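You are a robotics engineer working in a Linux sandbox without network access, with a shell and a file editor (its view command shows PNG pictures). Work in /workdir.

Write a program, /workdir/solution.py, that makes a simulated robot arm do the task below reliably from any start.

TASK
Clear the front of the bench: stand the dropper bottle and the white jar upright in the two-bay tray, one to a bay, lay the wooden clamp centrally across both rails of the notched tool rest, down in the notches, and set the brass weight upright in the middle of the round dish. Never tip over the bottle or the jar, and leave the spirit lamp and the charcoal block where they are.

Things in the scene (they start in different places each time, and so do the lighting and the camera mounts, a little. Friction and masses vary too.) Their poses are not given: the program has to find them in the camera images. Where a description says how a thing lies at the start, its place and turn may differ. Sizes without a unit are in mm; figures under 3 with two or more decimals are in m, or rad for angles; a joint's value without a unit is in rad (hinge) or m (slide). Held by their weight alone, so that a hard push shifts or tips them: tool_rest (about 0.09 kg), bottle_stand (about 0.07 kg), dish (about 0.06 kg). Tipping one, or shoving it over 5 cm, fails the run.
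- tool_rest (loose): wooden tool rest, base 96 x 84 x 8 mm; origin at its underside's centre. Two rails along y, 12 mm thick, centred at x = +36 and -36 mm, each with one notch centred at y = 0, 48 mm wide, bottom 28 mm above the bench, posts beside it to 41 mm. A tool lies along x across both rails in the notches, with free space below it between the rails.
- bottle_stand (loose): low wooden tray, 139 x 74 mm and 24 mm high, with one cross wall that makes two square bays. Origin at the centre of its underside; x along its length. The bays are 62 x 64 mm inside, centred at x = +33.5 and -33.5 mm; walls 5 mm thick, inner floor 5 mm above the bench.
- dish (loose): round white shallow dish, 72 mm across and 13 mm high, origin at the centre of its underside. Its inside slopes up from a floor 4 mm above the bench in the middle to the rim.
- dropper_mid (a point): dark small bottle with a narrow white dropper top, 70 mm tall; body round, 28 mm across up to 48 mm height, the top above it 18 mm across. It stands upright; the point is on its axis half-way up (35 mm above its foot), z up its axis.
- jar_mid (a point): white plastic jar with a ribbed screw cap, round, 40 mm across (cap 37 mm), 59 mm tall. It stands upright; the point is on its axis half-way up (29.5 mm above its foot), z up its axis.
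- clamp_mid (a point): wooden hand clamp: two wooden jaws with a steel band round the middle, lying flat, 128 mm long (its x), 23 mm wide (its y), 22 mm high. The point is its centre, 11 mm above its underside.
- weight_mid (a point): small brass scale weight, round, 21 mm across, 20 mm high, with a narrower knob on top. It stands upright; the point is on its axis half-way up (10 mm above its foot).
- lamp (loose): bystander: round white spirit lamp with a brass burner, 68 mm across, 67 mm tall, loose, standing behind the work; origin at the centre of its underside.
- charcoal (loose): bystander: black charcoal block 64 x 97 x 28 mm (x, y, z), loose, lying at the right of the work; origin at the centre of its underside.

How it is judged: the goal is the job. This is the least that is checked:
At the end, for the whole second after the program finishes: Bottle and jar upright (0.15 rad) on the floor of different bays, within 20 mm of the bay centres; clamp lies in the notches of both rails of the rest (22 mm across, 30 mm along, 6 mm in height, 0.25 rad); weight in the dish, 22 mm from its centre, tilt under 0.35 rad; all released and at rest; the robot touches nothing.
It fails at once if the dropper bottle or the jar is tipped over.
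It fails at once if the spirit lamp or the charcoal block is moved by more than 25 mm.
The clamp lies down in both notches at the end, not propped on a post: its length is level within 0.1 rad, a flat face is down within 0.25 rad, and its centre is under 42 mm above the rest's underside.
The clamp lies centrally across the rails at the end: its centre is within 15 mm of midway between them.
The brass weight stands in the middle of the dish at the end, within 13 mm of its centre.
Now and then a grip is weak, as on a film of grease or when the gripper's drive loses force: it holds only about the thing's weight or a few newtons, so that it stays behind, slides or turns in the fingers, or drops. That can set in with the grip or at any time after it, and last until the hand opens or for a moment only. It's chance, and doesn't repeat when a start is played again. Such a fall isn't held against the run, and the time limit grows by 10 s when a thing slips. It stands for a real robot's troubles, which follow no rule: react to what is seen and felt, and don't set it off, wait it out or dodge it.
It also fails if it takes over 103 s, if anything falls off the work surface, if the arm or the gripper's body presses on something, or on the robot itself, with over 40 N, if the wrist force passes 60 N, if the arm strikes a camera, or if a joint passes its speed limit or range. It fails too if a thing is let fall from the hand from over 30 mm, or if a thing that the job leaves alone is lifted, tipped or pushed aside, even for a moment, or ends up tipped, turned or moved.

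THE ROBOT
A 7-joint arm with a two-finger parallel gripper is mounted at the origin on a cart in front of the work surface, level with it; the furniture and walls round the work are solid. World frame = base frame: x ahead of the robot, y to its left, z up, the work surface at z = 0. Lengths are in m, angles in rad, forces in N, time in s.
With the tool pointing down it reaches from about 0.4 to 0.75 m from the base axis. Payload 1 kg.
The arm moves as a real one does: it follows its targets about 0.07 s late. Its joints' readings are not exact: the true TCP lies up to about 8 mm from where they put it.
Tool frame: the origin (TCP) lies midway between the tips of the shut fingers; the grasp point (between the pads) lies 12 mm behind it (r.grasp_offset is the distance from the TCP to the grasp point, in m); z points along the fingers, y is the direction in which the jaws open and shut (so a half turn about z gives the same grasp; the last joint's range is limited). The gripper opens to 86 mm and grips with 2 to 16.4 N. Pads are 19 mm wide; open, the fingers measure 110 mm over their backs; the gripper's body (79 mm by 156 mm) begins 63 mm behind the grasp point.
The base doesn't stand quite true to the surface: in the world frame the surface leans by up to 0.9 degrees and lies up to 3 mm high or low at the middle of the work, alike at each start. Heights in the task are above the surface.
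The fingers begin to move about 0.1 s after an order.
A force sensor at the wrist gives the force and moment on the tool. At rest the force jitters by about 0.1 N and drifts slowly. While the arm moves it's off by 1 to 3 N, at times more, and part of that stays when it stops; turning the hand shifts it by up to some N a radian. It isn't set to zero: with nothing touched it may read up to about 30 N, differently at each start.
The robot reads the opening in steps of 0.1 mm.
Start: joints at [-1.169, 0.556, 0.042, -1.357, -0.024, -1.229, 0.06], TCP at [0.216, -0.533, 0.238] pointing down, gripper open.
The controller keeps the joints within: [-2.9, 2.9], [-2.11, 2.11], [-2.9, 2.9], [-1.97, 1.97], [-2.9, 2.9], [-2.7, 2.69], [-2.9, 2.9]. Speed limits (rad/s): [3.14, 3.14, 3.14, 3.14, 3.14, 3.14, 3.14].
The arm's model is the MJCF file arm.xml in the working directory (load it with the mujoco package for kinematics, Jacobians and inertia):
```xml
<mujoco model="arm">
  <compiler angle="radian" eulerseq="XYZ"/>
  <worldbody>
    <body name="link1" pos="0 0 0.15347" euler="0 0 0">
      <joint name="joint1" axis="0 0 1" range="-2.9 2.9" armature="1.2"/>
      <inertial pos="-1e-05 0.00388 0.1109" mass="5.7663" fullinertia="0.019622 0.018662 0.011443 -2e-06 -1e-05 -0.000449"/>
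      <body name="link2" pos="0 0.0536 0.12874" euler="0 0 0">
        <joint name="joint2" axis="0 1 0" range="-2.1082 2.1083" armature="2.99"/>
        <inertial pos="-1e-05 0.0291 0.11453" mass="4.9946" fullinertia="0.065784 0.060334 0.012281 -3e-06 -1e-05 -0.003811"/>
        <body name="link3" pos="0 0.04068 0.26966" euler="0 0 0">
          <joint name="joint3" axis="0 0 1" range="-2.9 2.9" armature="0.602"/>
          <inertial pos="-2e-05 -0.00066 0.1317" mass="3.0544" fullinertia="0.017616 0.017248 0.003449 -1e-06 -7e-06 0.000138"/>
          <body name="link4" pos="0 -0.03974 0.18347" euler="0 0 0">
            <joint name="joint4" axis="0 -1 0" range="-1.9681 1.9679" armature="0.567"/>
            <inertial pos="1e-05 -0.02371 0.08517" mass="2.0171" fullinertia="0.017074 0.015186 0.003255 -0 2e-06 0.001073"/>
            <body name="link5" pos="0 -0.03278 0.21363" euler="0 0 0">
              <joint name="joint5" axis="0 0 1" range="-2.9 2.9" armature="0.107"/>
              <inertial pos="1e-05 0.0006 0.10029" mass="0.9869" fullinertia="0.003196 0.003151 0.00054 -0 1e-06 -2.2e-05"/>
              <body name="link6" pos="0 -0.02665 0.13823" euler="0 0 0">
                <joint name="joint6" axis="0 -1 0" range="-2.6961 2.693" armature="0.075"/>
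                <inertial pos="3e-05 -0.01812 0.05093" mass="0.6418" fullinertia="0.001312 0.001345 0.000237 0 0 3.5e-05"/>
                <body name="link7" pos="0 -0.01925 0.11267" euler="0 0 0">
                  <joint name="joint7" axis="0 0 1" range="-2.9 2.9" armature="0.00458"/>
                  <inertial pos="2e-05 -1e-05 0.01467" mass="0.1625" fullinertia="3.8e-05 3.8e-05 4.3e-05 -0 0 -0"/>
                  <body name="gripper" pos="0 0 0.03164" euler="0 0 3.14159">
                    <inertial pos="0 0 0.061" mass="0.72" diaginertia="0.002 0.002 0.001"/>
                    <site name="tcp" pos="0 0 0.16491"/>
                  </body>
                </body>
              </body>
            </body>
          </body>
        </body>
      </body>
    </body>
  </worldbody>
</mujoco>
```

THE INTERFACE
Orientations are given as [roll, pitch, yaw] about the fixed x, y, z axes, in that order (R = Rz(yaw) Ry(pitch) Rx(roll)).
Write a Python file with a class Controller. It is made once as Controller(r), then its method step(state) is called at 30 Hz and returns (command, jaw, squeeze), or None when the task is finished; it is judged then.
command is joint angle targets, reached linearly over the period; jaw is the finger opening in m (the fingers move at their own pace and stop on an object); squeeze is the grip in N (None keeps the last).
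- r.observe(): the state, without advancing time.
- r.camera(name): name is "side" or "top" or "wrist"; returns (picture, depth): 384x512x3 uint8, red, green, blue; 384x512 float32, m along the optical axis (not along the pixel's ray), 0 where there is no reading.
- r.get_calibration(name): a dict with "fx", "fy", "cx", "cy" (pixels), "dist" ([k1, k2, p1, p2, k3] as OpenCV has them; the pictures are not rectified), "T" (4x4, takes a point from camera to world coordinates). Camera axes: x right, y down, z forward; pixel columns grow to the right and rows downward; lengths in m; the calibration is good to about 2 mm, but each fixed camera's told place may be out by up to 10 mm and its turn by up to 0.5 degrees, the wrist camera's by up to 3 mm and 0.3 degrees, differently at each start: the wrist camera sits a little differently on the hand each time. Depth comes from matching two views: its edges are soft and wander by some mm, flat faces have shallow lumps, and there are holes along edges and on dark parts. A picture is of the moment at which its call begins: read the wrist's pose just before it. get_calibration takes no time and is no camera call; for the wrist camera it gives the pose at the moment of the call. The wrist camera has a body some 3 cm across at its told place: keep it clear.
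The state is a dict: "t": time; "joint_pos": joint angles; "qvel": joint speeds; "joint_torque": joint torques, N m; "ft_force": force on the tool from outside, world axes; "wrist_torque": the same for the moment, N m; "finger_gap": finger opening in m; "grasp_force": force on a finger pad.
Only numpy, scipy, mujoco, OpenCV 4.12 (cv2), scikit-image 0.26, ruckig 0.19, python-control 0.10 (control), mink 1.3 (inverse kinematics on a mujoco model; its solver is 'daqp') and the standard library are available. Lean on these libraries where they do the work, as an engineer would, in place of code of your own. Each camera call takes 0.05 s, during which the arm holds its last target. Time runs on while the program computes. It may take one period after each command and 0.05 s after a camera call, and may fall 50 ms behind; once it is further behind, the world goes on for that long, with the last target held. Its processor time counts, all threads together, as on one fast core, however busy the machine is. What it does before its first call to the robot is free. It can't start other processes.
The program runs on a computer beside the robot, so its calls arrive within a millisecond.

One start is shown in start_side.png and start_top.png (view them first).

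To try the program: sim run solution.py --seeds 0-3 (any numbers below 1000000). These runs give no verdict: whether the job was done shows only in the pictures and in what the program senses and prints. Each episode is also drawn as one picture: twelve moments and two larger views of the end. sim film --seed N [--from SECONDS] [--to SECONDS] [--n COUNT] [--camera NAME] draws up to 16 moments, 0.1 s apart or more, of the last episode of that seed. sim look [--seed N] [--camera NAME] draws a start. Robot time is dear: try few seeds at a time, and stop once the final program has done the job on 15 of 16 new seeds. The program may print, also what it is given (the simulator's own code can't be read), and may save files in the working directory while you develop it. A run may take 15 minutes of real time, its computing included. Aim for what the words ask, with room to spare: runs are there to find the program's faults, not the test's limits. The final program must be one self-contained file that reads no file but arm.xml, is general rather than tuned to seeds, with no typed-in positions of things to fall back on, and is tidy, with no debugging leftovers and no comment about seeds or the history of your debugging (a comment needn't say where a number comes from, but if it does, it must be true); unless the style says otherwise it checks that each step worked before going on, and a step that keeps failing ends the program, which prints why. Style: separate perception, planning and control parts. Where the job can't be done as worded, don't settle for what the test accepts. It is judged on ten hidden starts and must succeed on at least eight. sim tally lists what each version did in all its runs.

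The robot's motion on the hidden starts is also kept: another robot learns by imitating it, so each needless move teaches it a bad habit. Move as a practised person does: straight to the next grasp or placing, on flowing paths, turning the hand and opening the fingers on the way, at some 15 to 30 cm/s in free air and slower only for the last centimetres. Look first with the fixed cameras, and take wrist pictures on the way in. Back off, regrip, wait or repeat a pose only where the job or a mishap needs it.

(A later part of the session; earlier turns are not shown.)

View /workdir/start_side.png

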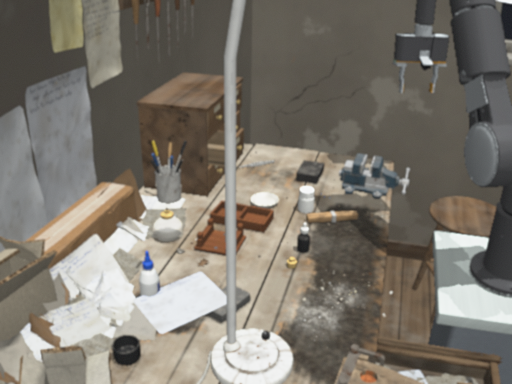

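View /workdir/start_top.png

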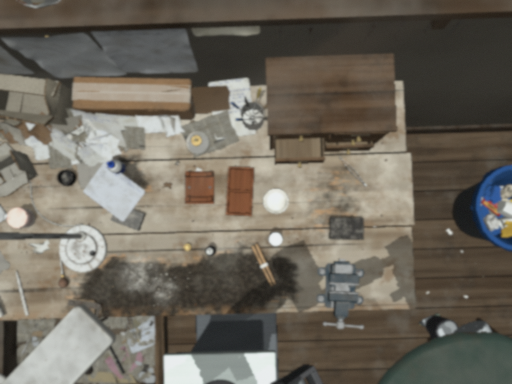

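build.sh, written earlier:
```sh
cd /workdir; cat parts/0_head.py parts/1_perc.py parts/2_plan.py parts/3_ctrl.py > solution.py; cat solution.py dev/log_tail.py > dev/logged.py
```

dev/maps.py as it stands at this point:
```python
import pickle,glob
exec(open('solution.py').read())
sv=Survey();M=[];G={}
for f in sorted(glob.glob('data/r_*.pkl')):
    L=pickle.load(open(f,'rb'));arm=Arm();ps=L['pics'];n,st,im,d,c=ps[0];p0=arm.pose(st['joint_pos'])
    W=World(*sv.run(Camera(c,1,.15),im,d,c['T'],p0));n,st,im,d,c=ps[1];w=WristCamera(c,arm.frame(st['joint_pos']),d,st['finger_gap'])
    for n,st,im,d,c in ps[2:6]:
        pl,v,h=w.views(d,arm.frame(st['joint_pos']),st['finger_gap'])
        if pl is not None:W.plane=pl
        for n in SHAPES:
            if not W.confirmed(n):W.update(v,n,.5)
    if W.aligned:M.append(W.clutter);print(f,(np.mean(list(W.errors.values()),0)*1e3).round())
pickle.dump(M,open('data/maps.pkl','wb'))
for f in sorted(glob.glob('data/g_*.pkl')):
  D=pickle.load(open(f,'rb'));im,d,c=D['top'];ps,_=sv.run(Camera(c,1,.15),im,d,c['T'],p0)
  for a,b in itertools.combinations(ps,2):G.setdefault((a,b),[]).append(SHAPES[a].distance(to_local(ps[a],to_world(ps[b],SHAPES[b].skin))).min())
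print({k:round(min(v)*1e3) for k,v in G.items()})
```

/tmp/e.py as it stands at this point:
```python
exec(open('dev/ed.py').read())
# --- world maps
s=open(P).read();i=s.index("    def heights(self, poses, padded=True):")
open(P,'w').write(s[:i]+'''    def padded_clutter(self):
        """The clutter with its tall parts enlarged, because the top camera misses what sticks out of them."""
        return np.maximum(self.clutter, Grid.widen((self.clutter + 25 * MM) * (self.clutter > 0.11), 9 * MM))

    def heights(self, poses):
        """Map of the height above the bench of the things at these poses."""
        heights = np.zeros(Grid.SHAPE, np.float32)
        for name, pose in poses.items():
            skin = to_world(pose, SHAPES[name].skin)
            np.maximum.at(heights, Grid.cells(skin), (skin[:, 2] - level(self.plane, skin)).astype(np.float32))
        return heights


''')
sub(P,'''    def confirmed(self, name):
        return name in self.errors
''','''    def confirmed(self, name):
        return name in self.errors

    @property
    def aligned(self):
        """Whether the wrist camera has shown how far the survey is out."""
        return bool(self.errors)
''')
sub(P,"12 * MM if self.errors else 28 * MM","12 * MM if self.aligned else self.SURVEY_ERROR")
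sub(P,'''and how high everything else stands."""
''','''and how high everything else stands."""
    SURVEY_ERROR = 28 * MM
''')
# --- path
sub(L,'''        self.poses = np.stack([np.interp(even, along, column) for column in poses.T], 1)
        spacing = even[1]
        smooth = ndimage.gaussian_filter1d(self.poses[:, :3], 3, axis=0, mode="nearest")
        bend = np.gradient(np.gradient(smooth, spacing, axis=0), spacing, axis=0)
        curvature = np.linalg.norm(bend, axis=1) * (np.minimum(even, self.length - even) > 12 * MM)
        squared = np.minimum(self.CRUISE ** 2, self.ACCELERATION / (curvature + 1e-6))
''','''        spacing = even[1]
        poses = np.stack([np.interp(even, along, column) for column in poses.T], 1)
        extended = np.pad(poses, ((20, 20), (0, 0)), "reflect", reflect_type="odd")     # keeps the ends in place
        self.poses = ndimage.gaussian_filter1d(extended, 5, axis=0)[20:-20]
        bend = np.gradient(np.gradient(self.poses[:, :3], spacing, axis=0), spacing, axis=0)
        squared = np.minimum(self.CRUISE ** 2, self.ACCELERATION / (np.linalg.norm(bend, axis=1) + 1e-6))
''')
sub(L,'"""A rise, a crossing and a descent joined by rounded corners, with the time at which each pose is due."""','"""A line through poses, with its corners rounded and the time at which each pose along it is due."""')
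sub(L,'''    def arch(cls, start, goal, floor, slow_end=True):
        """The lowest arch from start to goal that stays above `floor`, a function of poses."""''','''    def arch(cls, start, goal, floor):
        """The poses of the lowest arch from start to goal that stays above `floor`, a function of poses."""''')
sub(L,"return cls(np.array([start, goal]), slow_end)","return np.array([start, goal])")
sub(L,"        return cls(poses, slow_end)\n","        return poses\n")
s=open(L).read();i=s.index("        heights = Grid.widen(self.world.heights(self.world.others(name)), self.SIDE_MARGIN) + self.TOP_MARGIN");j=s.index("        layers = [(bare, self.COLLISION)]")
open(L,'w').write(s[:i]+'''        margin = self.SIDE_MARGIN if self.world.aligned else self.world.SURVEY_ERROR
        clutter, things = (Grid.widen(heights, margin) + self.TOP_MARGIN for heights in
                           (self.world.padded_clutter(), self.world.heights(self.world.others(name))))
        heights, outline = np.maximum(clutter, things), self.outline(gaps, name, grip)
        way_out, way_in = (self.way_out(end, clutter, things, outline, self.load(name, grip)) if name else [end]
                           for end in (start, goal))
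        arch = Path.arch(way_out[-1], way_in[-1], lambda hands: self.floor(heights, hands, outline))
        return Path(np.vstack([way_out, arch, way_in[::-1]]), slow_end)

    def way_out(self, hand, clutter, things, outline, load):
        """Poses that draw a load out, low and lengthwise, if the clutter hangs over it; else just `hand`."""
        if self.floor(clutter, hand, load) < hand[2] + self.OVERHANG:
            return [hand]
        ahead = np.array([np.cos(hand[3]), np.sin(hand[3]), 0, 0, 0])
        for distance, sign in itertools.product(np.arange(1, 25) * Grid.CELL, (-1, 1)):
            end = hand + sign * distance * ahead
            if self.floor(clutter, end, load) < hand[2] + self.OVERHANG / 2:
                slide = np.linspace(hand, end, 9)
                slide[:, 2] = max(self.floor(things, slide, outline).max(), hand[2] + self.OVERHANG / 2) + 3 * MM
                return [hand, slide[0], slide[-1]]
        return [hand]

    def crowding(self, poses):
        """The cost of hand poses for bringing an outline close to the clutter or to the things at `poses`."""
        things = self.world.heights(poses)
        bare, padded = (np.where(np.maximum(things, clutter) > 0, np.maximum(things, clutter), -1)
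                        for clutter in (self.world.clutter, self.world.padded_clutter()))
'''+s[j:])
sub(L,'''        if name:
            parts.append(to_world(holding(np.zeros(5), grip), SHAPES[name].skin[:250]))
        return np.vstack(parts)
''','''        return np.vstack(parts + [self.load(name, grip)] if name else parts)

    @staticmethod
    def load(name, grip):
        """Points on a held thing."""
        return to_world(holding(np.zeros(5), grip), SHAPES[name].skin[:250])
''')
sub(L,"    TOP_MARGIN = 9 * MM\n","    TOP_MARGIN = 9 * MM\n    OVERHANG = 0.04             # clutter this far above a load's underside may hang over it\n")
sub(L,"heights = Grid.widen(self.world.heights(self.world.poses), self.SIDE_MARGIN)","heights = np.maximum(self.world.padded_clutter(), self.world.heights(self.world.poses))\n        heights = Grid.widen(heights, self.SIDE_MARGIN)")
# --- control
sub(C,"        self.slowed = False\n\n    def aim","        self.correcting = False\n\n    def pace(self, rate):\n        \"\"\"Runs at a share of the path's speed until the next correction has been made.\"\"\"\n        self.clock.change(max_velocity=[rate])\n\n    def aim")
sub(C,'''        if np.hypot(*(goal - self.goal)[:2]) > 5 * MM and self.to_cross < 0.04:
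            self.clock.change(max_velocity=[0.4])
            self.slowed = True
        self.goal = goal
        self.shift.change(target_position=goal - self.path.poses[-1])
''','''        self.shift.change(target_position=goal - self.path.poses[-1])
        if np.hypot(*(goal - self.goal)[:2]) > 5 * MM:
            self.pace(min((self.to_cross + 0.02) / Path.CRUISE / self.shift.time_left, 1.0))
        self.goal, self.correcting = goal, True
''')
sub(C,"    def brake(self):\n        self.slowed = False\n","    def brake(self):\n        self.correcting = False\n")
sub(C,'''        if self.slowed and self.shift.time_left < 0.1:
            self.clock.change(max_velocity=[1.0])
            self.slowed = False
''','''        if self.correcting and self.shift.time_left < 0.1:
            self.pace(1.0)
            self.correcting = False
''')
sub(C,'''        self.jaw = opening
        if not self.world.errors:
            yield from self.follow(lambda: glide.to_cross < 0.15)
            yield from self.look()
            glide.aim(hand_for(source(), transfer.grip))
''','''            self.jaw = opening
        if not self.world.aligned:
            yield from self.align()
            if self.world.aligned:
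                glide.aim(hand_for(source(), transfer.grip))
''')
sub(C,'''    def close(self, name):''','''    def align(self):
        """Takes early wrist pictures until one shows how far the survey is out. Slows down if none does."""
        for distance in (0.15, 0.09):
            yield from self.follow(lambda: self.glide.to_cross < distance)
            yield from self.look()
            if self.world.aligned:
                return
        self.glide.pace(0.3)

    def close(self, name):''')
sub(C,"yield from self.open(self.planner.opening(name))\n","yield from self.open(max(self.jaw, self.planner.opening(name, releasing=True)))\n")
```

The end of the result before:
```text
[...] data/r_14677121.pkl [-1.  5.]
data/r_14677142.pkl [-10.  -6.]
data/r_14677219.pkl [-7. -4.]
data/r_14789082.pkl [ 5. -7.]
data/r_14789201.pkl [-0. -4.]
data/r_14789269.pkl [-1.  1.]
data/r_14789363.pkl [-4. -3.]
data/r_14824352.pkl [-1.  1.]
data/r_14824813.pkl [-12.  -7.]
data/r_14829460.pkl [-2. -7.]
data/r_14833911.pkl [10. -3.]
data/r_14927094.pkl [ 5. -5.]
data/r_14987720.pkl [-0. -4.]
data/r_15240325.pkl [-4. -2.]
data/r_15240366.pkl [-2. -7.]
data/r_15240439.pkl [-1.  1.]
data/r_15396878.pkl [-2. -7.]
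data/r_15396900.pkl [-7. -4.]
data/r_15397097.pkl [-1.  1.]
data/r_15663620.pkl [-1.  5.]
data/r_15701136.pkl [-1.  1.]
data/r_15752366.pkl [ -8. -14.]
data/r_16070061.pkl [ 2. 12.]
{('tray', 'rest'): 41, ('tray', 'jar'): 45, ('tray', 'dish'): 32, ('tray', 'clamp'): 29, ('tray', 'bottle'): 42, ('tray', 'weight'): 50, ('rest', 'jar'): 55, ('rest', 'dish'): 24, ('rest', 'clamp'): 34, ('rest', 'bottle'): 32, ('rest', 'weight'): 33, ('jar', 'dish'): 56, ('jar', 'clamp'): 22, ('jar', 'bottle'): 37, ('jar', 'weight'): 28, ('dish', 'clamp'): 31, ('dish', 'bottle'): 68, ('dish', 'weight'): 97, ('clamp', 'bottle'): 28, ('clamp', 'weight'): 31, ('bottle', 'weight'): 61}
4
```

```bash
cd /workdir && cat > dev/syn.py <<'E'
# offline: synthetic layouts, true clearance of hand and load along the planned paths
import pickle,sys,time
exec(open('solution.py').read())
np.set_printoptions(precision=3,suppress=True,linewidth=190)
M=pickle.load(open('data/maps.pkl','rb'));CAM=np.array([.073,-.024,.146])
def bx(p,x0,x1,y0,y1,z0,z1):return box(p[:,0]-(x0+x1)/2,p[:,1]-(y0+y1)/2,p[:,2],x1-x0,y1-y0,z0,z1)
ST={'drawer':(.671,.75,-.306,-.177,.085,.15),'knob':(.658,.671,-.248,-.236,.112,.126),'cab':(.725,.9,-.48,-.165,0,.27),'vise':(.30,.41,-.385,-.305,0,.082)}
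def layout(r,cl):
    C=Grid.centres()[(cl>.012)&(cl<.09)];C=C[(C[:,0]<.66)|(C[:,1]>-.16)];C=np.c_[C,np.full(len(C),.005)];ps={}
    hard=r.choice(['tray','rest','rest','dish',''])
    for n in sorted(SHAPES,key=lambda n:(n!=hard,n in ITEMS)):
        for k in range(3000):
            if n in ITEMS:p=np.array([r.uniform(.37,.485),r.uniform(-.24,.125),0,r.uniform(-.47,.47)*(n=='clamp'),0]);ok=np.hypot(*p[:2])>.405
            else:
                p=np.array([r.uniform(.5,.65),r.uniform(-.26,.125),0,r.uniform(-.2,.2)*(n!='dish'),0]);ok=np.hypot(*p[:2])<.665
                if n==hard:ok&=p[0]>.58 and p[1]<-.14
            if ok and SHAPES[n].distance(to_local(p,C)).min()>.02 and all(SHAPES[a].distance(to_local(q,to_world(p,SHAPES[n].skin[:500]))).min()>.023 for a,q in ps.items()):ps[n]=p;break
        else:return layout(r,cl)
    return ps
BODY=np.vstack([lattice(np.linspace(-.0395,.0395,11),np.linspace(-.078,.078,21),[.0745]),lattice([-.0395,.0395],np.linspace(-.078,.078,21),np.linspace(.0745,.16,9))])
BODY=BODY[np.hypot(BODY[:,0],np.maximum(abs(BODY[:,1])-.0385,0))<.05]
for seed in map(int,sys.argv[1:]):
    r=np.random.default_rng(seed);cl=M[seed%len(M)];ps=layout(r,cl);W=World(dict(ps),cl);arm=Arm();q=np.array([-1.169,.556,.042,-1.357,-.024,-1.229,.06]);arm.start(q);pose=arm.pose(q)
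    P=Planner(W,arm,CAM);t=time.time();order=P.order(pose);t=time.time()-t;o=[];Q=[q];E=[0];worst=(9,);zmax=0;X=[]
    for n in order:
        tr=P.next_transfer(n,pose[3])
        if tr is None:o.append('%s NONE %s %s'%(n,W.poses[n][:2],P.seat(n)[:2]));break
        if tr.cost>.45:o.append('%s %.1f>%.1f l%.2f c%.2f %s>%s'%(n[:3],tr.yaw_from,tr.yaw_to,tr.grip[2],tr.cost,W.poses[n][:2],P.seat(n)[:2]))
        for k in(0,1):
            gap=P.opening(n) if k==0 else SHAPES[n].size[1]
            path=P.route(pose,hand_for(facing(n,W.poses[n],tr.yaw_from),tr.grip),(gap,)) if k==0 else P.route(pose,hand_for(facing(n,P.seat(n),tr.yaw_to),tr.grip),(gap,),n,tr.grip)
            g=Glide(path);fing=P.outline([gap])[len(P.body):];load=to_world(holding(np.zeros(5),tr.grip),SHAPES[n].skin[:800])
            if W.errors:zmax=max(zmax,path.poses[:,2].max())
            W.errors['x']=0
            while not g.done:
                pose=g.advance(DT);Q.append(arm.joints_for(pose,DT));E.append(abs(arm.pose(Q[-1],pose[3])-pose)[:3].max());X.append(pose)
                for part,pts,rad in [('body',BODY,0),('cam',CAM[None],.015)]+[('fing',fing,0)]*(k==1 or g.crossed>.005)+[('load',load,0)]*k:
                    p=to_world(pose,pts)
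                    for s,b in ST.items():worst=min(worst,(bx(p,*b).min()-rad,part,s,n,k))
                    for a,qq in W.others(n).items():
                        if part!='cam' and not(k==1 and a==ITEMS[n].holder and g.to_cross<.004) and not(k==0 and g.crossed<.005) and np.hypot(*(qq-pose)[:2])<.17:worst=min(worst,(SHAPES[a].distance(to_local(qq,p)).min(),part,a,n,k))
        W.poses[n]=P.seat(n)
    Q=np.array(Q);pickle.dump(np.array(X),open('/tmp/X%d.pkl'%seed,'wb'))
    print(seed,'plan %.2f T%.1f v%.1f e%.1f z%.0f clear %.0f'%(t,len(Q)*DT,abs(np.diff(Q,axis=0)).max()*30,max(E)*1e3,zmax*1e3,worst[0]*1e3),*worst[1:],o,flush=True)
E
export OMP_NUM_THREADS=1; time (seq 0 119 | xargs -n 30 -P 4 python dev/syn.py | sort -n > /tmp/syn.txt); cat /tmp/syn.txt
```

```text
Traceback (most recent call last):
  File "/workdir/dev/syn.py", line 37, in <module>
    for part,pts,rad in [('body',BODY,0),('cam',CAM[None],.015)]+[('fing',fing,0)]*(k==1 or g.crossed>.005)+[('load',load,0)]*k:
                                                                 ~~~~~~~~~~~~~~~~~^^~~~~~~~~~~~~~~~~~~~~~~~
TypeError: can't multiply sequence by non-int of type 'numpy.bool'
Traceback (most recent call last):
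  File "/workdir/dev/syn.py", line 37, in <module>
    for part,pts,rad in [('body',BODY,0),('cam',CAM[None],.015)]+[('fing',fing,0)]*(k==1 or g.crossed>.005)+[('load',load,0)]*k:
                                                                 ~~~~~~~~~~~~~~~~~^^~~~~~~~~~~~~~~~~~~~~~~~
TypeError: can't multiply sequence by non-int of type 'numpy.bool'
Traceback (most recent call last):
  File "/workdir/dev/syn.py", line 37, in <module>
    for part,pts,rad in [('body',BODY,0),('cam',CAM[None],.015)]+[('fing',fing,0)]*(k==1 or g.crossed>.005)+[('load',load,0)]*k:
                                                                 ~~~~~~~~~~~~~~~~~^^~~~~~~~~~~~~~~~~~~~~~~~
TypeError: can't multiply sequence by non-int of type 'numpy.bool'
Traceback (most recent call last):
  File "/workdir/dev/syn.py", line 44, in <module>
    print(seed,'plan %.2f T%.1f v%.1f e%.1f z%.0f clear %.0f'%(t,len(Q)*DT,abs(np.diff(Q,axis=0)).max()*30,max(E)*1e3,zmax*1e3,worst[0]*1e3),*worst[1:],o,flush=True)
                                                                           ~~~~~~~~~~~~~~~~~~~~~~~~~~^^
ValueError: zero-size array to reduction operation maximum which has no identity

real	0m1.390s
user	0m3.586s
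sys	0m0.449s
```

```bash
cd /workdir && sed -i 's/\*(k==1 or g.crossed>.005)/*int(k==1 or g.crossed>.005)/; s/Q=\[q\];E/Q=[q,q];E/' dev/syn.py; export OMP_NUM_THREADS=1; time (seq 0 119 | xargs -n 30 -P 4 python dev/syn.py | sort -n > /tmp/syn.txt); cat /tmp/syn.txt
```

```text
0 plan 0.04 T14.4 v1.7 e0.0 z90 clear 3 body vise weight 0 []
1 plan 0.09 T14.6 v2.2 e0.0 z92 clear 9 fing rest jar 0 []
2 plan 0.12 T15.4 v2.2 e0.0 z95 clear 11 fing bottle weight 0 []
3 plan 0.12 T15.0 v1.8 e0.0 z96 clear 11 fing clamp bottle 0 []
4 plan 0.26 T16.6 v1.8 e0.0 z97 clear 9 load bottle weight 1 []
5 plan 0.11 T15.1 v1.7 e0.0 z104 clear 9 load bottle jar 1 []
6 plan 0.18 T15.2 v2.1 e0.0 z90 clear -7 body vise clamp 0 []
7 plan 0.06 T14.9 v1.8 e0.0 z89 clear 10 load clamp jar 1 []
8 plan 0.08 T15.4 v1.8 e0.0 z89 clear 11 fing jar weight 1 []
9 plan 0.11 T17.0 v1.8 e0.0 z92 clear 10 fing bottle weight 0 []
10 plan 0.35 T16.0 v2.2 e0.0 z93 clear 1 body knob clamp 0 []
11 plan 0.06 T14.5 v1.8 e0.0 z105 clear 8 load clamp weight 1 []
12 plan 0.29 T14.9 v1.7 e0.0 z97 clear 9 load clamp jar 1 []
13 plan 0.08 T16.9 v2.1 e0.0 z95 clear 10 load jar clamp 1 []
14 plan 0.23 T17.5 v2.1 e0.0 z168 clear -4 body knob bottle 1 ['bot 0.0>0.0 l0.25 c2.06 [0.457 0.117]>[ 0.645 -0.234]']
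15 plan 0.36 T16.5 v1.8 e0.0 z98 clear 11 fing clamp bottle 0 []
16 plan 0.19 T15.5 v1.7 e0.0 z95 clear 9 load bottle clamp 1 []
17 plan 0.32 T16.5 v1.8 e0.0 z95 clear 9 load jar weight 1 []
18 plan 0.19 T15.7 v1.7 e0.0 z98 clear 5 body drawer bottle 0 []
19 plan 0.25 T14.4 v1.7 e0.0 z92 clear 5 body drawer clamp 1 ['cla -0.4>-0.2 l0.13 c2.07 [ 0.434 -0.054]>[ 0.639 -0.155]']
20 plan 0.15 T15.0 v1.9 e0.0 z92 clear 11 body vise bottle 0 []
21 plan 0.26 T15.3 v1.8 e0.0 z122 clear 6 body drawer clamp 1 ['cla 0.2>0.1 l0.00 c1.95 [0.407 0.062]>[ 0.623 -0.159]']
22 plan 0.33 T15.9 v1.7 e0.0 z99 clear 10 load tray jar 1 []
23 plan 0.22 T14.8 v1.9 e0.0 z86 clear 5 cam drawer weight 1 []
24 plan 0.14 T15.5 v1.8 e0.0 z93 clear 9 load bottle clamp 1 []
25 plan 0.20 T16.6 v2.2 e0.0 z93 clear 10 fing bottle clamp 0 []
26 plan 0.13 T15.5 v1.7 e0.0 z92 clear 8 load jar bottle 1 []
27 plan 0.11 T15.2 v2.2 e0.0 z84 clear 4 body drawer bottle 1 []
28 plan 0.13 T15.3 v2.1 e0.0 z89 clear 8 body bottle clamp 0 []
29 plan 0.09 T16.6 v1.7 e0.0 z93 clear 9 load jar weight 1 []
30 plan 0.40 T0.1 v0.0 e0.0 z0 clear 9000 ['jar NONE [ 0.408 -0.144] [ 0.666 -0.199]']
31 plan 0.16 T15.3 v1.8 e0.0 z94 clear 11 fing bottle clamp 0 []
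32 plan 0.30 T17.4 v2.1 e0.0 z94 clear 9 load jar weight 1 []
33 plan 0.14 T16.1 v1.7 e0.0 z92 clear 8 body bottle clamp 0 []
34 plan 0.32 T16.3 v1.8 e0.0 z98 clear -2 load drawer jar 1 ['jar -0.8>-0.8 l0.50 c0.56 [0.475 0.007]>[ 0.664 -0.165]']
35 plan 0.57 T16.2 v1.9 e0.0 z163 clear -11 body drawer jar 1 ['jar -0.5>-0.5 l0.25 c2.10 [ 0.395 -0.212]>[ 0.655 -0.191]']
36 plan 0.05 T14.8 v1.8 e0.0 z97 clear 11 load rest clamp 1 []
37 plan 0.22 T15.5 v1.8 e0.0 z87 clear 1 body drawer bottle 1 []
38 plan 0.15 T15.3 v1.8 e0.0 z90 clear 11 load bottle clamp 1 []
39 plan 0.12 T15.4 v2.0 e0.0 z83 clear -3 body vise weight 0 []
40 plan 0.29 T15.2 v2.2 e0.0 z96 clear 8 load jar weight 1 []
41 plan 0.45 T15.4 v2.1 e0.0 z84 clear 9 body bottle clamp 0 []
42 plan 0.24 T17.0 v1.8 e0.0 z162 clear -10 body drawer clamp 0 ['jar -0.3>-0.3 l0.25 c2.10 [ 0.434 -0.217]>[ 0.651 -0.211]']
43 plan 0.06 T13.5 v1.7 e0.0 z83 clear 9 body bottle weight 0 []
44 plan 0.33 T15.4 v2.2 e0.0 z95 clear 9 load clamp weight 1 ['wei -1.6>0.0 l0.50 c0.48 [ 0.384 -0.144]>[ 0.636 -0.181]']
45 plan 0.05 T15.0 v1.7 e0.0 z97 clear 10 fing rest jar 0 []
46 plan 0.08 T16.3 v1.7 e0.0 z97 clear 9 load bottle clamp 1 []
47 plan 0.20 T14.4 v1.6 e0.0 z93 clear 10 body bottle weight 0 []
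48 plan 0.07 T14.3 v1.7 e0.0 z98 clear 12 load tray jar 1 []
49 plan 0.14 T16.0 v1.9 e0.0 z99 clear 2 body drawer bottle 0 []
50 plan 0.27 T15.3 v1.9 e0.0 z96 clear 10 fing rest jar 0 []
51 plan 0.26 T16.9 v2.1 e0.0 z96 clear 11 load rest clamp 1 ['cla 0.2>-3.0 l-0.25 c0.57 [0.406 0.073]>[ 0.618 -0.177]']
52 plan 0.04 T15.0 v1.8 e0.0 z80 clear 11 fing jar weight 1 []
53 plan 0.21 T16.8 v2.1 e0.0 z89 clear 9 cam drawer weight 1 []
54 plan 0.23 T15.4 v2.2 e0.0 z91 clear 11 load rest clamp 1 []
55 plan 0.66 T16.1 v1.7 e0.0 z165 clear -2 load drawer bottle 1 ['bot -1.3>-0.5 l0.50 c0.81 [ 0.423 -0.122]>[ 0.664 -0.18 ]']
56 plan 0.07 T14.4 v1.8 e0.0 z95 clear 13 fing jar bottle 0 []
57 plan 0.21 T16.1 v1.7 e0.0 z98 clear 9 body drawer bottle 0 []
58 plan 0.27 T16.3 v2.2 e0.0 z157 clear 1 body drawer jar 0 ['cla -0.1>-0.1 l0.00 c1.96 [ 0.386 -0.141]>[ 0.632 -0.166]']
59 plan 0.57 T14.9 v2.0 e0.0 z92 clear -1 body vise weight 1 ['cla 0.4>0.0 l-0.25 c0.59 [ 0.428 -0.099]>[ 0.501 -0.17 ]']
60 plan 0.19 T15.4 v1.6 e0.0 z94 clear -0 body vise weight 0 []
61 plan 0.07 T15.0 v1.8 e0.0 z89 clear 8 body bottle clamp 0 []
62 plan 0.10 T14.7 v1.7 e0.0 z94 clear 9 body bottle weight 0 []
63 plan 0.09 T14.4 v1.8 e0.0 z92 clear 10 load rest clamp 1 []
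64 plan 0.21 T14.7 v1.8 e0.0 z90 clear 9 load rest clamp 1 []
65 plan 0.20 T15.3 v2.3 e0.0 z89 clear -0 body knob bottle 1 []
66 plan 1.00 T15.6 v2.2 e0.0 z115 clear -8 body drawer clamp 0 ['bot -1.3>-0.3 l0.13 c2.11 [ 0.434 -0.206]>[ 0.637 -0.23 ]']
67 plan 0.42 T17.0 v2.3 e0.0 z92 clear 7 body clamp weight 0 ['wei -1.8>-0.3 l0.50 c0.65 [ 0.445 -0.146]>[ 0.629 -0.196]']
68 plan 0.17 T15.4 v1.7 e0.0 z91 clear 13 load tray jar 1 []
69 plan 1.14 T16.9 v1.8 e0.0 z93 clear 9 load clamp jar 1 ['bot 1.0>0.0 l0.50 c0.52 [0.455 0.014]>[ 0.641 -0.25 ]']
70 plan 0.19 T15.7 v1.7 e0.0 z92 clear 2 cam drawer weight 1 []
71 plan 0.04 T14.8 v1.8 e0.0 z88 clear 11 fing clamp bottle 0 []
72 plan 0.22 T14.0 v1.9 e0.0 z95 clear 10 load clamp jar 1 []
73 plan 0.09 T14.0 v1.8 e0.0 z97 clear 8 load clamp weight 1 []
74 plan 0.44 T15.3 v1.6 e0.0 z87 clear 0 body vise clamp 0 ['bot 1.0>0.0 l0.50 c0.46 [0.464 0.105]>[ 0.638 -0.217]']
75 plan 0.23 T15.7 v1.8 e0.0 z92 clear -5 body vise clamp 0 []
76 plan 0.13 T14.3 v1.7 e0.0 z92 clear 11 fing rest jar 0 []
77 plan 0.06 T14.2 v2.1 e0.0 z89 clear 13 body knob bottle 1 []
78 plan 0.34 T14.9 v1.6 e0.0 z95 clear 9 load clamp bottle 1 []
79 plan 0.36 T17.3 v2.2 e0.0 z98 clear 9 body bottle weight 0 ['jar 1.0>0.3 l0.50 c0.49 [0.441 0.055]>[ 0.632 -0.258]']
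80 plan 0.30 T15.5 v2.2 e0.0 z88 clear 13 fing jar weight 0 []
81 plan 0.39 T15.9 v1.8 e0.0 z96 clear -0 body drawer weight 0 ['bot 0.0>-0.3 l0.25 c0.61 [0.437 0.114]>[ 0.648 -0.181]']
82 plan 0.53 T15.0 v1.9 e0.0 z96 clear 9 body drawer weight 1 ['wei -1.0>-0.8 l0.25 c0.62 [ 0.403 -0.153]>[ 0.628 -0.176]']
83 plan 0.05 T14.9 v1.7 e0.0 z88 clear 10 fing rest jar 0 []
84 plan 0.79 T17.7 v2.1 e0.0 z143 clear -8 cam drawer weight 1 ['wei -1.3>-0.3 l0.00 c2.03 [ 0.408 -0.23 ]>[ 0.628 -0.213]']
85 plan 0.26 T14.7 v1.7 e0.0 z92 clear 9 load jar weight 1 []
86 plan 0.12 T15.4 v1.7 e0.0 z97 clear 9 load bottle clamp 1 []
87 plan 0.24 T15.0 v1.9 e0.0 z91 clear 10 load tray jar 1 []
88 plan 0.08 T14.4 v1.8 e0.0 z95 clear 11 fing tray jar 0 []
89 plan 0.09 T14.7 v1.7 e0.0 z83 clear 10 body bottle weight 0 []
90 plan 0.28 T15.5 v1.7 e0.0 z91 clear 11 fing bottle jar 0 []
91 plan 0.38 T17.6 v2.2 e0.0 z97 clear 8 body bottle clamp 0 ['wei 1.6>0.3 l0.50 c0.50 [0.4   0.101]>[ 0.619 -0.234]']
92 plan 0.24 T16.3 v2.0 e0.0 z95 clear 9 load jar clamp 1 []
93 plan 0.15 T15.7 v1.8 e0.0 z96 clear 11 load rest clamp 1 []
94 plan 0.18 T16.0 v2.0 e0.0 z98 clear 10 cam drawer bottle 1 []
95 plan 0.29 T14.8 v1.6 e0.0 z104 clear -1 body knob clamp 1 ['cla -0.0>-0.0 l0.13 c2.01 [ 0.414 -0.088]>[ 0.637 -0.173]']
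96 plan 0.08 T14.8 v1.7 e0.0 z90 clear 10 load rest clamp 1 []
97 plan 0.44 T0.1 v0.0 e0.0 z0 clear 9000 ['bottle NONE [ 0.395 -0.153] [ 0.651 -0.231]']
98 plan 0.26 T15.3 v1.7 e0.0 z96 clear 9 fing bottle clamp 0 []
99 plan 0.15 T14.4 v1.7 e0.0 z94 clear 12 load tray jar 1 []
100 plan 0.14 T15.3 v1.8 e0.0 z94 clear 8 load bottle clamp 1 []
101 plan 0.19 T15.5 v1.7 e0.0 z97 clear 12 fing weight jar 0 []
102 plan 0.06 T15.6 v1.8 e0.0 z90 clear 9 load bottle clamp 1 []
103 plan 0.33 T16.5 v2.2 e0.0 z92 clear 10 body drawer clamp 1 []
104 plan 0.12 T14.8 v1.8 e0.0 z88 clear 8 load bottle clamp 1 []
105 plan 0.16 T16.3 v2.2 e0.0 z92 clear 11 load rest clamp 1 []
106 plan 0.29 T16.1 v2.1 e0.0 z93 clear 6 fing dish clamp 0 ['cla 0.4>0.2 l0.13 c0.57 [0.484 0.084]>[ 0.595 -0.234]']
107 plan 0.22 T15.0 v2.0 e0.0 z92 clear 11 fing clamp bottle 0 []
108 plan 0.30 T15.2 v2.2 e0.0 z99 clear 10 body drawer bottle 0 []
109 plan 0.06 T14.0 v1.7 e0.0 z93 clear -1 body vise clamp 0 []
110 plan 0.21 T15.5 v2.1 e0.0 z92 clear -1 body vise clamp 0 []
111 plan 0.24 T14.9 v1.8 e0.0 z95 clear 10 load rest clamp 1 []
112 plan 0.53 T16.9 v1.7 e0.0 z171 clear 5 load drawer jar 1 ['jar 1.0>0.0 l0.50 c0.82 [ 0.425 -0.038]>[ 0.648 -0.22 ]']
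113 plan 0.28 T15.3 v1.8 e0.0 z90 clear 10 fing bottle jar 0 []
114 plan 0.44 T7.5 v1.7 e0.0 z81 clear 9 body bottle weight 0 ['jar NONE [0.459 0.117] [ 0.657 -0.223]']
115 plan 0.27 T13.8 v1.8 e0.0 z86 clear 4 body vise weight 0 []
116 plan 0.13 T15.0 v1.7 e0.0 z105 clear 10 load bottle jar 1 []
117 plan 0.23 T15.1 v2.1 e0.0 z85 clear 5 body drawer bottle 1 []
118 plan 0.20 T15.0 v2.2 e0.0 z96 clear 7 body vise clamp 0 []
119 plan 0.12 T14.4 v1.8 e0.0 z92 clear 10 fing bottle clamp 0 []

real	0m29.894s
user	1m48.709s
sys	0m0.494s
```

```bash
cd /workdir && cat > /tmp/c6.py <<'E'
import pickle,glob
exec(open('solution.py').read())
np.set_printoptions(precision=0,suppress=True,linewidth=220)
M=np.array(pickle.load(open('data/maps.pkl','rb')));C=Grid.centres()
def show(A,x0,x1,y0,y1,sx=1,sy=3):
    (i0,i1),(j0,j1)=Grid.cells(np.array([[x0,y0],[x1,y1]]));print('    ',C[0,j0:j1:sy,1]*1e3)
    for i in range(i0,i1,sx):print('%4.0f'%(C[i,0,0]*1e3),A[i,j0:j1:sy]*1e3)
for nm,A in(('min',M.min(0)),('med',np.median(M,0))):print(nm);show(A,.652,.705,-.33,-.15)
(i0,i1),(j0,j1)=Grid.cells(np.array([[.25,-.45],[.47,-.27]]));print('vise max',M[:,i0:i1,j0:j1].max((1,2))*1e3)
print('vise med');show(np.median(M,0),.30,.46,-.40,-.27,3,3)
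arm=Arm();H=[]
for f in sorted(glob.glob('data/r_*.pkl')):
  L=pickle.load(open(f,'rb'));ps=L['pics'];n,st,im,d,c=ps[1];w=WristCamera(c,arm.frame(st['joint_pos']),d,st['finger_gap'])
  for n,st,im,d,c in ps[2:4]:
    p=w.views(d,arm.frame(st['joint_pos']),st['finger_gap'])[1].points;p=p[(p[:,1]<-.28)&(p[:,2]<.12)]
    h=np.full(Grid.SHAPE,-1.);np.maximum.at(h,Grid.cells(p),p[:,2]);H.append(np.where(h<0,np.nan,h))
H=np.array(H);T=np.where((H==H).sum(0)>=5,np.nanmedian(np.where((H==H).any(0),H,0),0),0);print('vise wrist');show(T,.30,.46,-.40,-.27,3,3);np.save('data/vise.npy',T)
E
python /tmp/c6.py
```

```text
min
     [-330. -321. -312. -303. -294. -285. -276. -267. -258. -249. -240. -231. -222. -213. -204. -195. -186. -177. -168. -159.]
 651 [0. 0. 0. 0. 0. 0. 0. 0. 0. 0. 0. 0. 0. 0. 0. 0. 0. 0. 0. 0.]
 654 [0. 0. 0. 0. 0. 0. 0. 0. 0. 0. 0. 0. 0. 0. 0. 0. 0. 0. 0. 0.]
 657 [0. 0. 0. 0. 0. 0. 0. 0. 0. 0. 0. 0. 0. 0. 0. 0. 0. 0. 0. 0.]
 660 [0. 0. 0. 0. 0. 0. 0. 0. 0. 0. 0. 0. 0. 0. 0. 0. 0. 0. 0. 0.]
 663 [0. 0. 0. 0. 0. 0. 0. 0. 0. 0. 0. 0. 0. 0. 0. 0. 0. 0. 0. 0.]
 666 [0. 0. 0. 0. 0. 0. 0. 0. 0. 0. 0. 0. 0. 0. 0. 0. 0. 0. 0. 0.]
 669 [0. 0. 0. 0. 0. 0. 0. 0. 0. 0. 0. 0. 0. 0. 0. 0. 0. 0. 0. 0.]
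 672 [ 0.  0.  0.  0.  0.  0.  0.  0. 17.  0. 10.  0.  0. 10.  8. 26. 39.  0.  0.  0.]
 675 [ 0.  0.  0.  0. 19. 13.  0.  0. 53.  8. 41. 36. 27. 37. 50. 57. 65.  0.  0.  0.]
 678 [ 0.  0.  0.  0. 51. 47. 10. 23. 71. 79. 64. 39. 25. 17. 56. 60. 62.  0.  0.  0.]
 681 [  0.   0.   0.   0.  61.  50.  24.  48.  72. 123.  67.   0.  11.   0.  53.  55.  51.   0.   0.   0.]
 684 [  0.   0.   0.   8.  52.  41.  31.  45.  73. 105.  68.   0.   0.   0.  47.  61.  64.   0.   0.   0.]
 687 [ 0.  0.  0. 26. 74. 71. 32. 72. 78. 99. 66. 55. 52. 51. 70. 89. 92.  0.  0.  0.]
 690 [ 0.  0.  0.  0. 98. 95. 44. 96. 95. 96. 87. 88. 90. 89. 97. 97. 97.  0.  0.  0.]
 693 [ 0.  0.  0. 20. 94. 94. 70. 93. 93. 93. 91. 92. 94. 94. 96. 95. 96. 23.  0.  0.]
 696 [ 0.  0.  0. 40. 90. 92. 91. 91. 91. 92. 91. 92. 93. 93. 93. 92. 94. 23.  0.  0.]
 699 [ 0.  0.  0. 45. 87. 91. 90. 90. 90. 90. 91. 92. 92. 91. 91. 91. 94. 14.  0.  0.]
 702 [ 0.  0.  0. 45. 87. 90. 89. 89. 90. 90. 91. 91. 91. 91. 91. 91. 94.  0.  0.  0.]
med
     [-330. -321. -312. -303. -294. -285. -276. -267. -258. -249. -240. -231. -222. -213. -204. -195. -186. -177. -168. -159.]
 651 [0. 0. 0. 0. 0. 0. 0. 0. 0. 0. 0. 0. 0. 0. 0. 0. 0. 0. 0. 0.]
 654 [0. 0. 0. 0. 0. 0. 0. 0. 0. 0. 0. 0. 0. 0. 0. 0. 0. 0. 0. 0.]
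 657 [0. 0. 0. 0. 0. 0. 0. 0. 0. 0. 0. 0. 0. 0. 0. 0. 0. 0. 0. 0.]
 660 [0. 0. 0. 0. 0. 0. 0. 0. 0. 0. 0. 0. 0. 0. 0. 0. 0. 0. 0. 0.]
 663 [0. 0. 0. 0. 0. 0. 0. 0. 0. 0. 0. 0. 0. 0. 0. 0. 0. 0. 0. 0.]
 666 [ 0.  0.  0.  0.  0.  0.  0.  0.  0.  9. 19.  0.  0.  0.  0.  0.  4.  0.  0.  0.]
 669 [ 0.  0.  0.  7. 41. 46. 43. 45. 51. 66. 59. 24. 13. 18. 24. 24. 44.  0.  0.  0.]
 672 [  0.   0.   0.  34.  71.  75.  72.  75.  81. 100.  85.  54.  55.  59.  63.  57.  66.  15.   0.   0.]
 675 [  0.   0.   0.  38.  76.  75.  76.  75.  93. 122. 112.  84.  77.  82.  79.  79.  77.  43.   0.   0.]
 678 [  0.   0.   4.  31.  72.  67.  72.  76.  96. 133. 130.  78.  68.  75.  73.  77.  71.  46.   0.   0.]
 681 [  0.   0.   6.  47.  78.  70.  76.  88. 111. 130. 130.  83.  70.  62.  79.  92.  77.  39.   0.   0.]
 684 [  0.   0.  15.  84.  96.  96. 102. 111. 118. 123. 123. 102.  89.  86. 100. 106. 105.  34.   0.   0.]
 687 [  0.   0.  19. 107. 109. 107. 107. 107. 112. 111. 114. 110. 108. 106. 107. 106. 109.  32.   0.   0.]
 690 [  0.   0.  11. 106. 105. 105. 103. 103. 104. 104. 105. 104. 104. 103. 102. 104. 105.  41.   0.   0.]
 693 [  0.   4.  24. 106. 102. 100.  98. 100.  99.  99. 100. 100.  98.  98.  97.  98. 100.  55.   0.   0.]
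 696 [  0.   0.  39. 105.  98.  97.  96.  96.  96.  95.  96.  96.  95.  94.  95.  96.  98.  54.   0.   0.]
 699 [  0.   0.  82. 105.  96.  95.  95.  94.  93.  94.  94.  94.  94.  93.  93.  93.  96.  67.   0.   0.]
 702 [  0.   8.  88. 106.  95.  94.  94.  94.  93.  93.  93.  93.  93.  92.  93.  93.  96.  75.   0.   0.]
vise max [81. 84. 84. 81. 82. 81. 81. 83. 82. 83. 84. 82. 83. 80. 81. 83. 83. 83. 82. 83. 81. 82. 81. 82. 82. 81.]
vise med
     [-399. -390. -381. -372. -363. -354. -345. -336. -327. -318. -309. -300. -291. -282. -273.]
 300 [45. 67. 74. 74. 74. 73. 73. 72. 68. 65. 26. 12. 10.  0.  0.]
 309 [37. 69. 77. 78. 78. 78. 79. 79. 78. 74. 33.  8.  0.  0.  0.]
 318 [12. 34. 50. 60. 68. 69. 72. 72. 71. 57. 19.  0.  0.  0.  0.]
 327 [12. 22. 29. 37. 44. 47. 47. 46. 36. 26.  0.  0.  0.  0.  0.]
 336 [33. 50. 55. 55. 54. 53. 51. 49. 45. 30.  7.  0.  0.  0.  0.]
 345 [45. 68. 75. 75. 74. 73. 73. 72. 72. 57. 13.  0.  0.  0.  0.]
 354 [44. 69. 78. 80. 79. 79. 79. 79. 80. 72. 20.  0.  0.  0.  0.]
 363 [36. 65. 75. 77. 78. 78. 78. 80. 78. 67. 16.  9.  0.  0.  0.]
 372 [17. 34. 57. 66. 68. 68. 68. 68. 61. 36. 13. 14. 10.  0.  0.]
 381 [11. 32. 51. 59. 62. 61. 62. 59. 46. 16. 10. 10.  0.  0.  0.]
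 390 [ 0. 17. 41. 55. 57. 58. 59. 56. 35. 12.  0.  0.  0.  0.  0.]
 399 [ 0.  0. 15. 32. 42. 44. 40. 27. 10.  0.  0.  0.  0.  0.  0.]
 408 [ 0.  0.  0.  8. 20. 20. 11.  0.  0.  0.  0.  0.  0.  0.  0.]
 417 [0. 0. 0. 0. 0. 0. 0. 0. 0. 0. 0. 0. 0. 0. 0.]
 426 [0. 0. 0. 0. 0. 0. 0. 0. 0. 0. 0. 0. 0. 0. 0.]
 435 [0. 0. 0. 0. 0. 0. 0. 0. 0. 0. 0. 0. 0. 0. 0.]
 444 [0. 0. 0. 0. 0. 0. 0. 0. 0. 0. 0. 0. 0. 0. 0.]
 453 [0. 0. 0. 0. 0. 0. 0. 0. 0. 0. 0. 0. 0. 0. 0.]
vise wrist
     [-399. -390. -381. -372. -363. -354. -345. -336. -327. -318. -309. -300. -291. -282. -273.]
 300 [ 8. 10. 78. 78. 78. 77. 77. 77. 76. 10. 10. 12. 11.  5.  0.]
 309 [ 0. 11. 78. 78. 78. 78. 78. 78. 78. 78. 65.  7.  7.  0.  0.]
 318 [ 0. 73. 78. 78. 78. 78. 77. 78. 78. 78. 10.  0.  0.  0.  0.]
 327 [ 0. 11.  0.  0. 41. 41. 41. 41. 19. 10.  8.  0.  0.  0.  0.]
 336 [ 0. 11.  0.  0.  0.  0.  0.  0. 45. 10.  8.  0.  0.  0.  0.]
 345 [ 0. 78. 78. 78. 78. 78. 78. 78. 78. 78.  7.  0.  0.  0.  0.]
 354 [ 8. 79. 79. 79. 79. 79. 79. 79. 80. 79.  5.  0.  0.  0.  0.]
 363 [10. 79. 79. 79. 79. 80. 80. 80. 80. 79.  8.  8.  5.  0.  0.]
 372 [ 9. 11. 53. 61. 61. 62. 70. 75. 77. 77.  9. 16.  8.  0.  0.]
 381 [ 6. 11. 54. 61. 60. 61. 61. 61. 53. 10.  8.  9.  8.  0.  0.]
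 390 [ 0. 10. 52. 60. 60. 60. 60. 60. 53. 10.  0.  0.  0.  0.  0.]
 399 [ 0.  0.  0. 40. 41. 41. 41. 41.  7.  0.  0.  0.  0.  0.  0.]
 408 [ 0.  0.  0.  0. 34. 36.  0.  0.  0.  0.  0.  0.  0.  0.  0.]
 417 [0. 0. 0. 0. 0. 0. 0. 0. 0. 0. 0. 0. 0. 0. 0.]
 426 [0. 0. 0. 0. 0. 0. 0. 0. 0. 0. 0. 0. 0. 0. 0.]
 435 [0. 0. 0. 0. 0. 0. 0. 0. 0. 0. 0. 0. 0. 0. 0.]
 444 [25. 24. 23. 26. 26.  9.  0.  0.  0.  0.  0.  0.  0.  0.  0.]
 453 [23. 25. 25. 25. 25. 24.  0.  0.  0.  0.  0.  0.  0.  0.  0.]
```

```bash
cd /workdir && cat > /tmp/e.py <<'E'
exec(open('dev/ed.py').read())
sub(P,'''because the top camera misses what sticks out of them."""
        return np.maximum(self.clutter, Grid.widen((self.clutter + 25 * MM) * (self.clutter > 0.11), 9 * MM))
''','''because the top camera misses their thin walls and knobs."""
        tall = np.clip((self.clutter - 85 * MM) / (15 * MM), 0, 1)
        return np.maximum(self.clutter, Grid.widen((self.clutter + 40 * MM * tall) * (tall > 0), 15 * MM))
''')
sub('dev/syn.py',"'vise':(.30,.41,-.385,-.305,0,.082)","'vise':(.295,.375,-.392,-.313,0,.079),'vise2':(.37,.395,-.383,-.324,0,.061)")
sub('dev/syn.py',"            if ok and SHAPES","            if ok and n not in ITEMS:w=to_world(p,SHAPES[n].skin);ok=not((w[:,0]>.671)&(w[:,1]<-.177)).any()\n            if ok and SHAPES")
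sub('dev/syn.py',"r.choice(['tray','rest','rest','dish',''])","r.choice(['tray','rest','rest','dish','']);hx=.56 if hard=='tray' else .58")
sub('dev/syn.py',"p[0]>.58","p[0]>hx")
E
python /tmp/e.py; sh dev/build.sh; cat > dev/syn.sh <<'E'
export OMP_NUM_THREADS=1; seq ${1:-0} ${2:-199} | xargs -n 25 -P 4 python dev/syn.py | sort -n > /tmp/syn.txt
awk '{z=substr($7,2)+0} $9<8||$NF!="[]"||z>112' /tmp/syn.txt
E
sh dev/syn.sh
```

```text
14 plan 0.27 T16.9 v2.0 e0.0 z83 clear 11 fing rest jar 0 ['bot -1.0>-2.9 l-0.25 c0.45 [ 0.403 -0.181]>[ 0.603 -0.238]']
20 plan 0.29 T15.5 v1.6 e0.0 z92 clear 13 body vise bottle 0 ['bot -1.3>-2.9 l-0.25 c0.49 [ 0.378 -0.234]>[ 0.603 -0.213]']
23 plan 0.91 T17.0 v1.7 e0.0 z177 clear -7 body drawer bottle 1 ['bot -0.3>-0.3 l0.00 c1.95 [ 0.428 -0.199]>[ 0.629 -0.216]']
25 plan 0.28 T17.7 v2.1 e0.0 z128 clear 3 body knob weight 0 ['cla -0.3>-0.1 l0.00 c1.93 [ 0.404 -0.093]>[ 0.618 -0.213]']
31 plan 0.26 T15.3 v1.8 e0.0 z94 clear 11 load rest clamp 1 ['cla -0.0>-0.2 l0.13 c0.52 [ 0.412 -0.066]>[ 0.588 -0.168]']
34 plan 0.26 T16.0 v1.6 e0.0 z100 clear 13 body drawer bottle 0 ['jar -1.6>-2.9 l-0.25 c0.59 [ 0.389 -0.225]>[ 0.621 -0.251]']
41 plan 1.10 T15.6 v2.1 e0.0 z84 clear 9 body bottle clamp 0 ['wei 1.0>-0.3 l0.50 c0.45 [ 0.413 -0.089]>[ 0.615 -0.212]']
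42 plan 0.34 T16.5 v1.6 e0.0 z100 clear 8 body bottle clamp 0 ['jar -1.0>-3.1 l-0.25 c0.53 [ 0.424 -0.171]>[ 0.616 -0.231]']
46 plan 0.26 T17.1 v1.7 e0.0 z97 clear 9 load bottle clamp 1 ['cla -0.1>-3.0 l-0.25 c0.50 [0.424 0.123]>[ 0.612 -0.254]']
51 plan 0.26 T17.1 v2.1 e0.0 z96 clear 11 load rest clamp 1 ['cla 0.2>-3.0 l-0.25 c0.65 [0.406 0.073]>[ 0.618 -0.177]']
59 plan 0.64 T15.0 v2.0 e0.0 z92 clear 3 fing rest clamp 0 ['cla 0.4>0.0 l-0.25 c0.59 [ 0.428 -0.099]>[ 0.501 -0.17 ]']
66 plan 0.33 T16.4 v2.1 e0.0 z97 clear 5 body vise clamp 0 []
67 plan 0.88 T16.8 v2.3 e0.0 z92 clear 7 body clamp weight 0 ['wei -1.8>-0.3 l0.50 c0.65 [ 0.445 -0.146]>[ 0.629 -0.196]']
75 plan 0.27 T15.6 v1.8 e0.0 z92 clear 5 body vise clamp 0 []
79 plan 1.03 T17.8 v2.2 e0.0 z98 clear 9 body bottle weight 0 ['jar 1.0>0.0 l0.50 c0.58 [0.441 0.055]>[ 0.632 -0.258]']
82 plan 1.02 T16.4 v1.8 e0.0 z131 clear -8 cam drawer weight 1 ['wei -0.5>-0.5 l0.00 c1.95 [ 0.403 -0.153]>[ 0.628 -0.176]']
84 plan 0.74 T18.6 v2.1 e0.0 z175 clear -8 cam drawer weight 1 ['wei -1.3>-0.3 l0.00 c2.03 [ 0.408 -0.23 ]>[ 0.628 -0.213]']
88 plan 0.27 T14.8 v1.7 e0.0 z99 clear 11 fing tray jar 0 ['cla -0.3>-0.1 l0.00 c1.95 [ 0.384 -0.207]>[ 0.599 -0.213]']
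91 plan 0.38 T17.9 v2.2 e0.0 z97 clear 8 body bottle clamp 0 ['wei 1.6>0.0 l0.50 c0.51 [0.4   0.101]>[ 0.619 -0.234]']
92 plan 0.34 T16.9 v2.0 e0.0 z95 clear 9 load jar clamp 1 ['cla -0.4>-0.2 l0.25 c0.58 [0.452 0.124]>[ 0.606 -0.219]']
93 plan 0.23 T17.9 v1.7 e0.0 z92 clear 11 load rest clamp 1 ['cla 0.4>-3.0 l-0.13 c0.52 [ 0.397 -0.17 ]>[ 0.599 -0.238]']
103 plan 0.23 T18.8 v2.1 e0.0 z90 clear 9 load bottle clamp 1 ['cla -3.2>-0.2 l0.25 c0.65 [ 0.387 -0.157]>[ 0.597 -0.184]']
106 plan 0.29 T16.5 v2.1 e0.0 z94 clear 7 fing dish clamp 0 ['cla 0.4>0.2 l0.25 c0.73 [0.484 0.084]>[ 0.595 -0.234]']
108 plan 0.92 T17.0 v2.2 e0.0 z175 clear -6 body drawer bottle 0 ['jar -0.3>-0.3 l0.00 c1.95 [ 0.41  -0.159]>[ 0.628 -0.217]']
110 plan 0.23 T17.0 v2.2 e0.0 z89 clear 11 load rest clamp 1 ['cla -2.8>-0.0 l0.25 c0.93 [ 0.395 -0.221]>[ 0.605 -0.222]']
111 plan 0.23 T15.0 v1.8 e0.0 z95 clear 10 load rest clamp 1 ['cla -0.4>0.1 l0.25 c0.63 [ 0.476 -0.148]>[ 0.615 -0.218]']
112 plan 0.37 T16.3 v2.0 e0.0 z95 clear 12 load tray jar 1 ['bot -1.0>-0.3 l0.25 c0.62 [ 0.404 -0.166]>[ 0.621 -0.22 ]']
113 plan 0.34 T15.4 v1.8 e0.0 z90 clear 10 fing bottle jar 0 ['cla -0.0>-0.1 l0.13 c0.54 [ 0.416 -0.07 ]>[ 0.588 -0.182]']
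115 plan 0.24 T13.9 v1.9 e0.0 z86 clear 4 fing rest clamp 0 []
120 plan 0.19 T15.4 v1.6 e0.0 z98 clear 13 cam drawer clamp 1 ['cla -0.2>-0.2 l0.00 c1.92 [ 0.4   -0.162]>[ 0.6 -0.2]']
121 plan 0.27 T15.8 v1.8 e0.0 z94 clear 8 load bottle weight 1 ['cla -0.0>0.0 l0.25 c0.70 [0.441 0.089]>[ 0.608 -0.162]']
123 plan 0.20 T14.5 v1.6 e0.0 z90 clear 7 body vise clamp 0 []
129 plan 0.25 T15.9 v2.1 e0.0 z97 clear 13 body bottle clamp 0 ['cla -0.2>-0.1 l0.00 c1.96 [0.407 0.034]>[ 0.589 -0.184]']
130 plan 0.42 T16.4 v2.0 e0.0 z97 clear 10 fing rest bottle 0 ['wei 1.3>-0.3 l0.50 c0.51 [0.411 0.055]>[ 0.618 -0.18 ]']
132 plan 0.27 T15.4 v2.2 e0.0 z95 clear 10 load rest clamp 1 ['cla 0.4>0.2 l0.25 c0.64 [ 0.454 -0.146]>[ 0.614 -0.181]']
134 plan 0.30 T15.2 v1.7 e0.0 z110 clear 10 fing bottle clamp 0 ['cla -0.3>-0.1 l0.00 c1.93 [ 0.407 -0.035]>[ 0.648 -0.084]']
141 plan 0.24 T17.6 v1.7 e0.0 z97 clear 9 fing bottle weight 1 ['cla 0.1>-3.0 l-0.25 c0.57 [ 0.392 -0.115]>[ 0.606 -0.208]']
144 plan 0.26 T16.0 v2.2 e0.0 z91 clear 9 load jar clamp 1 ['cla 0.4>0.1 l0.25 c0.62 [ 0.441 -0.051]>[ 0.611 -0.247]']
146 plan 0.24 T17.8 v2.6 e1.0 z98 clear 9 load jar bottle 1 ['cla -3.2>-0.2 l0.50 c0.79 [ 0.404 -0.188]>[ 0.609 -0.228]']
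147 plan 0.40 T16.6 v1.9 e0.0 z96 clear 7 load clamp weight 1 ['jar 0.3>-0.3 l0.25 c0.67 [ 0.43  -0.086]>[ 0.62  -0.218]']
150 plan 0.48 T17.0 v2.0 e0.0 z95 clear 11 load rest clamp 1 ['wei -1.0>-2.9 l-0.13 c0.49 [ 0.418 -0.158]>[ 0.612 -0.249]']
152 plan 0.63 T15.9 v1.8 e0.0 z92 clear 8 fing tray weight 0 ['wei -0.5>-0.3 l0.50 c0.78 [0.474 0.067]>[ 0.631 -0.186]']
154 plan 0.31 T16.1 v1.8 e0.0 z92 clear 9 fing bottle weight 0 ['cla 0.1>-0.1 l0.13 c0.54 [ 0.409 -0.06 ]>[ 0.599 -0.181]']
156 plan 0.26 T17.6 v1.7 e0.0 z95 clear 11 load rest clamp 1 ['cla -2.9>-0.2 l0.25 c0.66 [ 0.388 -0.123]>[ 0.61  -0.176]']
157 plan 0.35 T17.5 v2.0 e0.0 z100 clear 12 body drawer weight 0 ['jar -1.0>-2.9 l-0.25 c0.56 [ 0.441 -0.158]>[ 0.623 -0.257]']
162 plan 0.24 T15.4 v2.1 e0.0 z92 clear 9 load jar bottle 1 ['cla -0.2>0.2 l0.25 c0.65 [ 0.46  -0.229]>[ 0.614 -0.159]']
163 plan 0.26 T18.3 v1.7 e0.0 z94 clear 9 load bottle weight 1 ['cla -0.1>-3.0 l-0.13 c0.46 [0.403 0.047]>[ 0.601 -0.195]']
165 plan 0.26 T18.4 v1.8 e0.0 z96 clear 9 load bottle clamp 1 ['cla 0.3>-3.0 l-0.13 c0.50 [0.432 0.107]>[ 0.601 -0.187]']
166 plan 0.13 T14.2 v1.6 e0.0 z96 clear 3 body vise clamp 0 []
170 plan 0.50 T16.9 v2.3 e0.0 z84 clear 4 body vise clamp 0 ['wei -2.4>-0.5 l0.50 c0.75 [ 0.425 -0.138]>[ 0.622 -0.225]']
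176 plan 0.35 T17.0 v1.7 e0.0 z191 clear -8 cam drawer clamp 1 ['cla 0.1>-0.1 l-0.25 c2.52 [ 0.463 -0.092]>[ 0.594 -0.163]']
177 plan 1.18 T15.6 v2.5 e0.0 z96 clear 9 load bottle weight 1 ['wei -1.3>-0.5 l0.50 c0.46 [0.478 0.005]>[ 0.623 -0.195]']
178 plan 0.36 T15.4 v1.8 e0.0 z97 clear 11 load rest clamp 1 ['cla -0.3>-0.1 l0.25 c0.61 [ 0.425 -0.195]>[ 0.611 -0.212]']
181 plan 0.40 T17.0 v2.0 e0.0 z92 clear 10 fing rest bottle 0 ['wei -1.0>-3.1 l-0.25 c0.53 [ 0.378 -0.204]>[ 0.617 -0.241]']
185 plan 0.23 T16.2 v1.7 e0.0 z103 clear 10 body bottle weight 0 ['cla -0.3>-0.2 l0.00 c1.93 [0.416 0.111]>[ 0.605 -0.17 ]']
186 plan 0.28 T15.5 v2.0 e0.0 z96 clear 9 load clamp bottle 1 ['jar 0.8>0.3 l0.50 c0.47 [ 0.408 -0.124]>[ 0.609 -0.209]']
187 plan 0.28 T16.0 v1.7 e0.0 z103 clear 7 fing bottle clamp 0 ['cla 0.2>-0.1 l0.00 c2.36 [0.421 0.066]>[ 0.605 -0.195]']
192 plan 0.33 T15.6 v1.9 e0.0 z89 clear 9 fing jar clamp 0 ['bot 0.0>0.0 l0.25 c0.61 [ 0.389 -0.201]>[ 0.624 -0.262]']
195 plan 0.24 T17.3 v2.1 e0.0 z96 clear 1 body vise weight 0 ['cla 0.2>-0.1 l0.13 c0.53 [ 0.39  -0.157]>[ 0.591 -0.194]']
```

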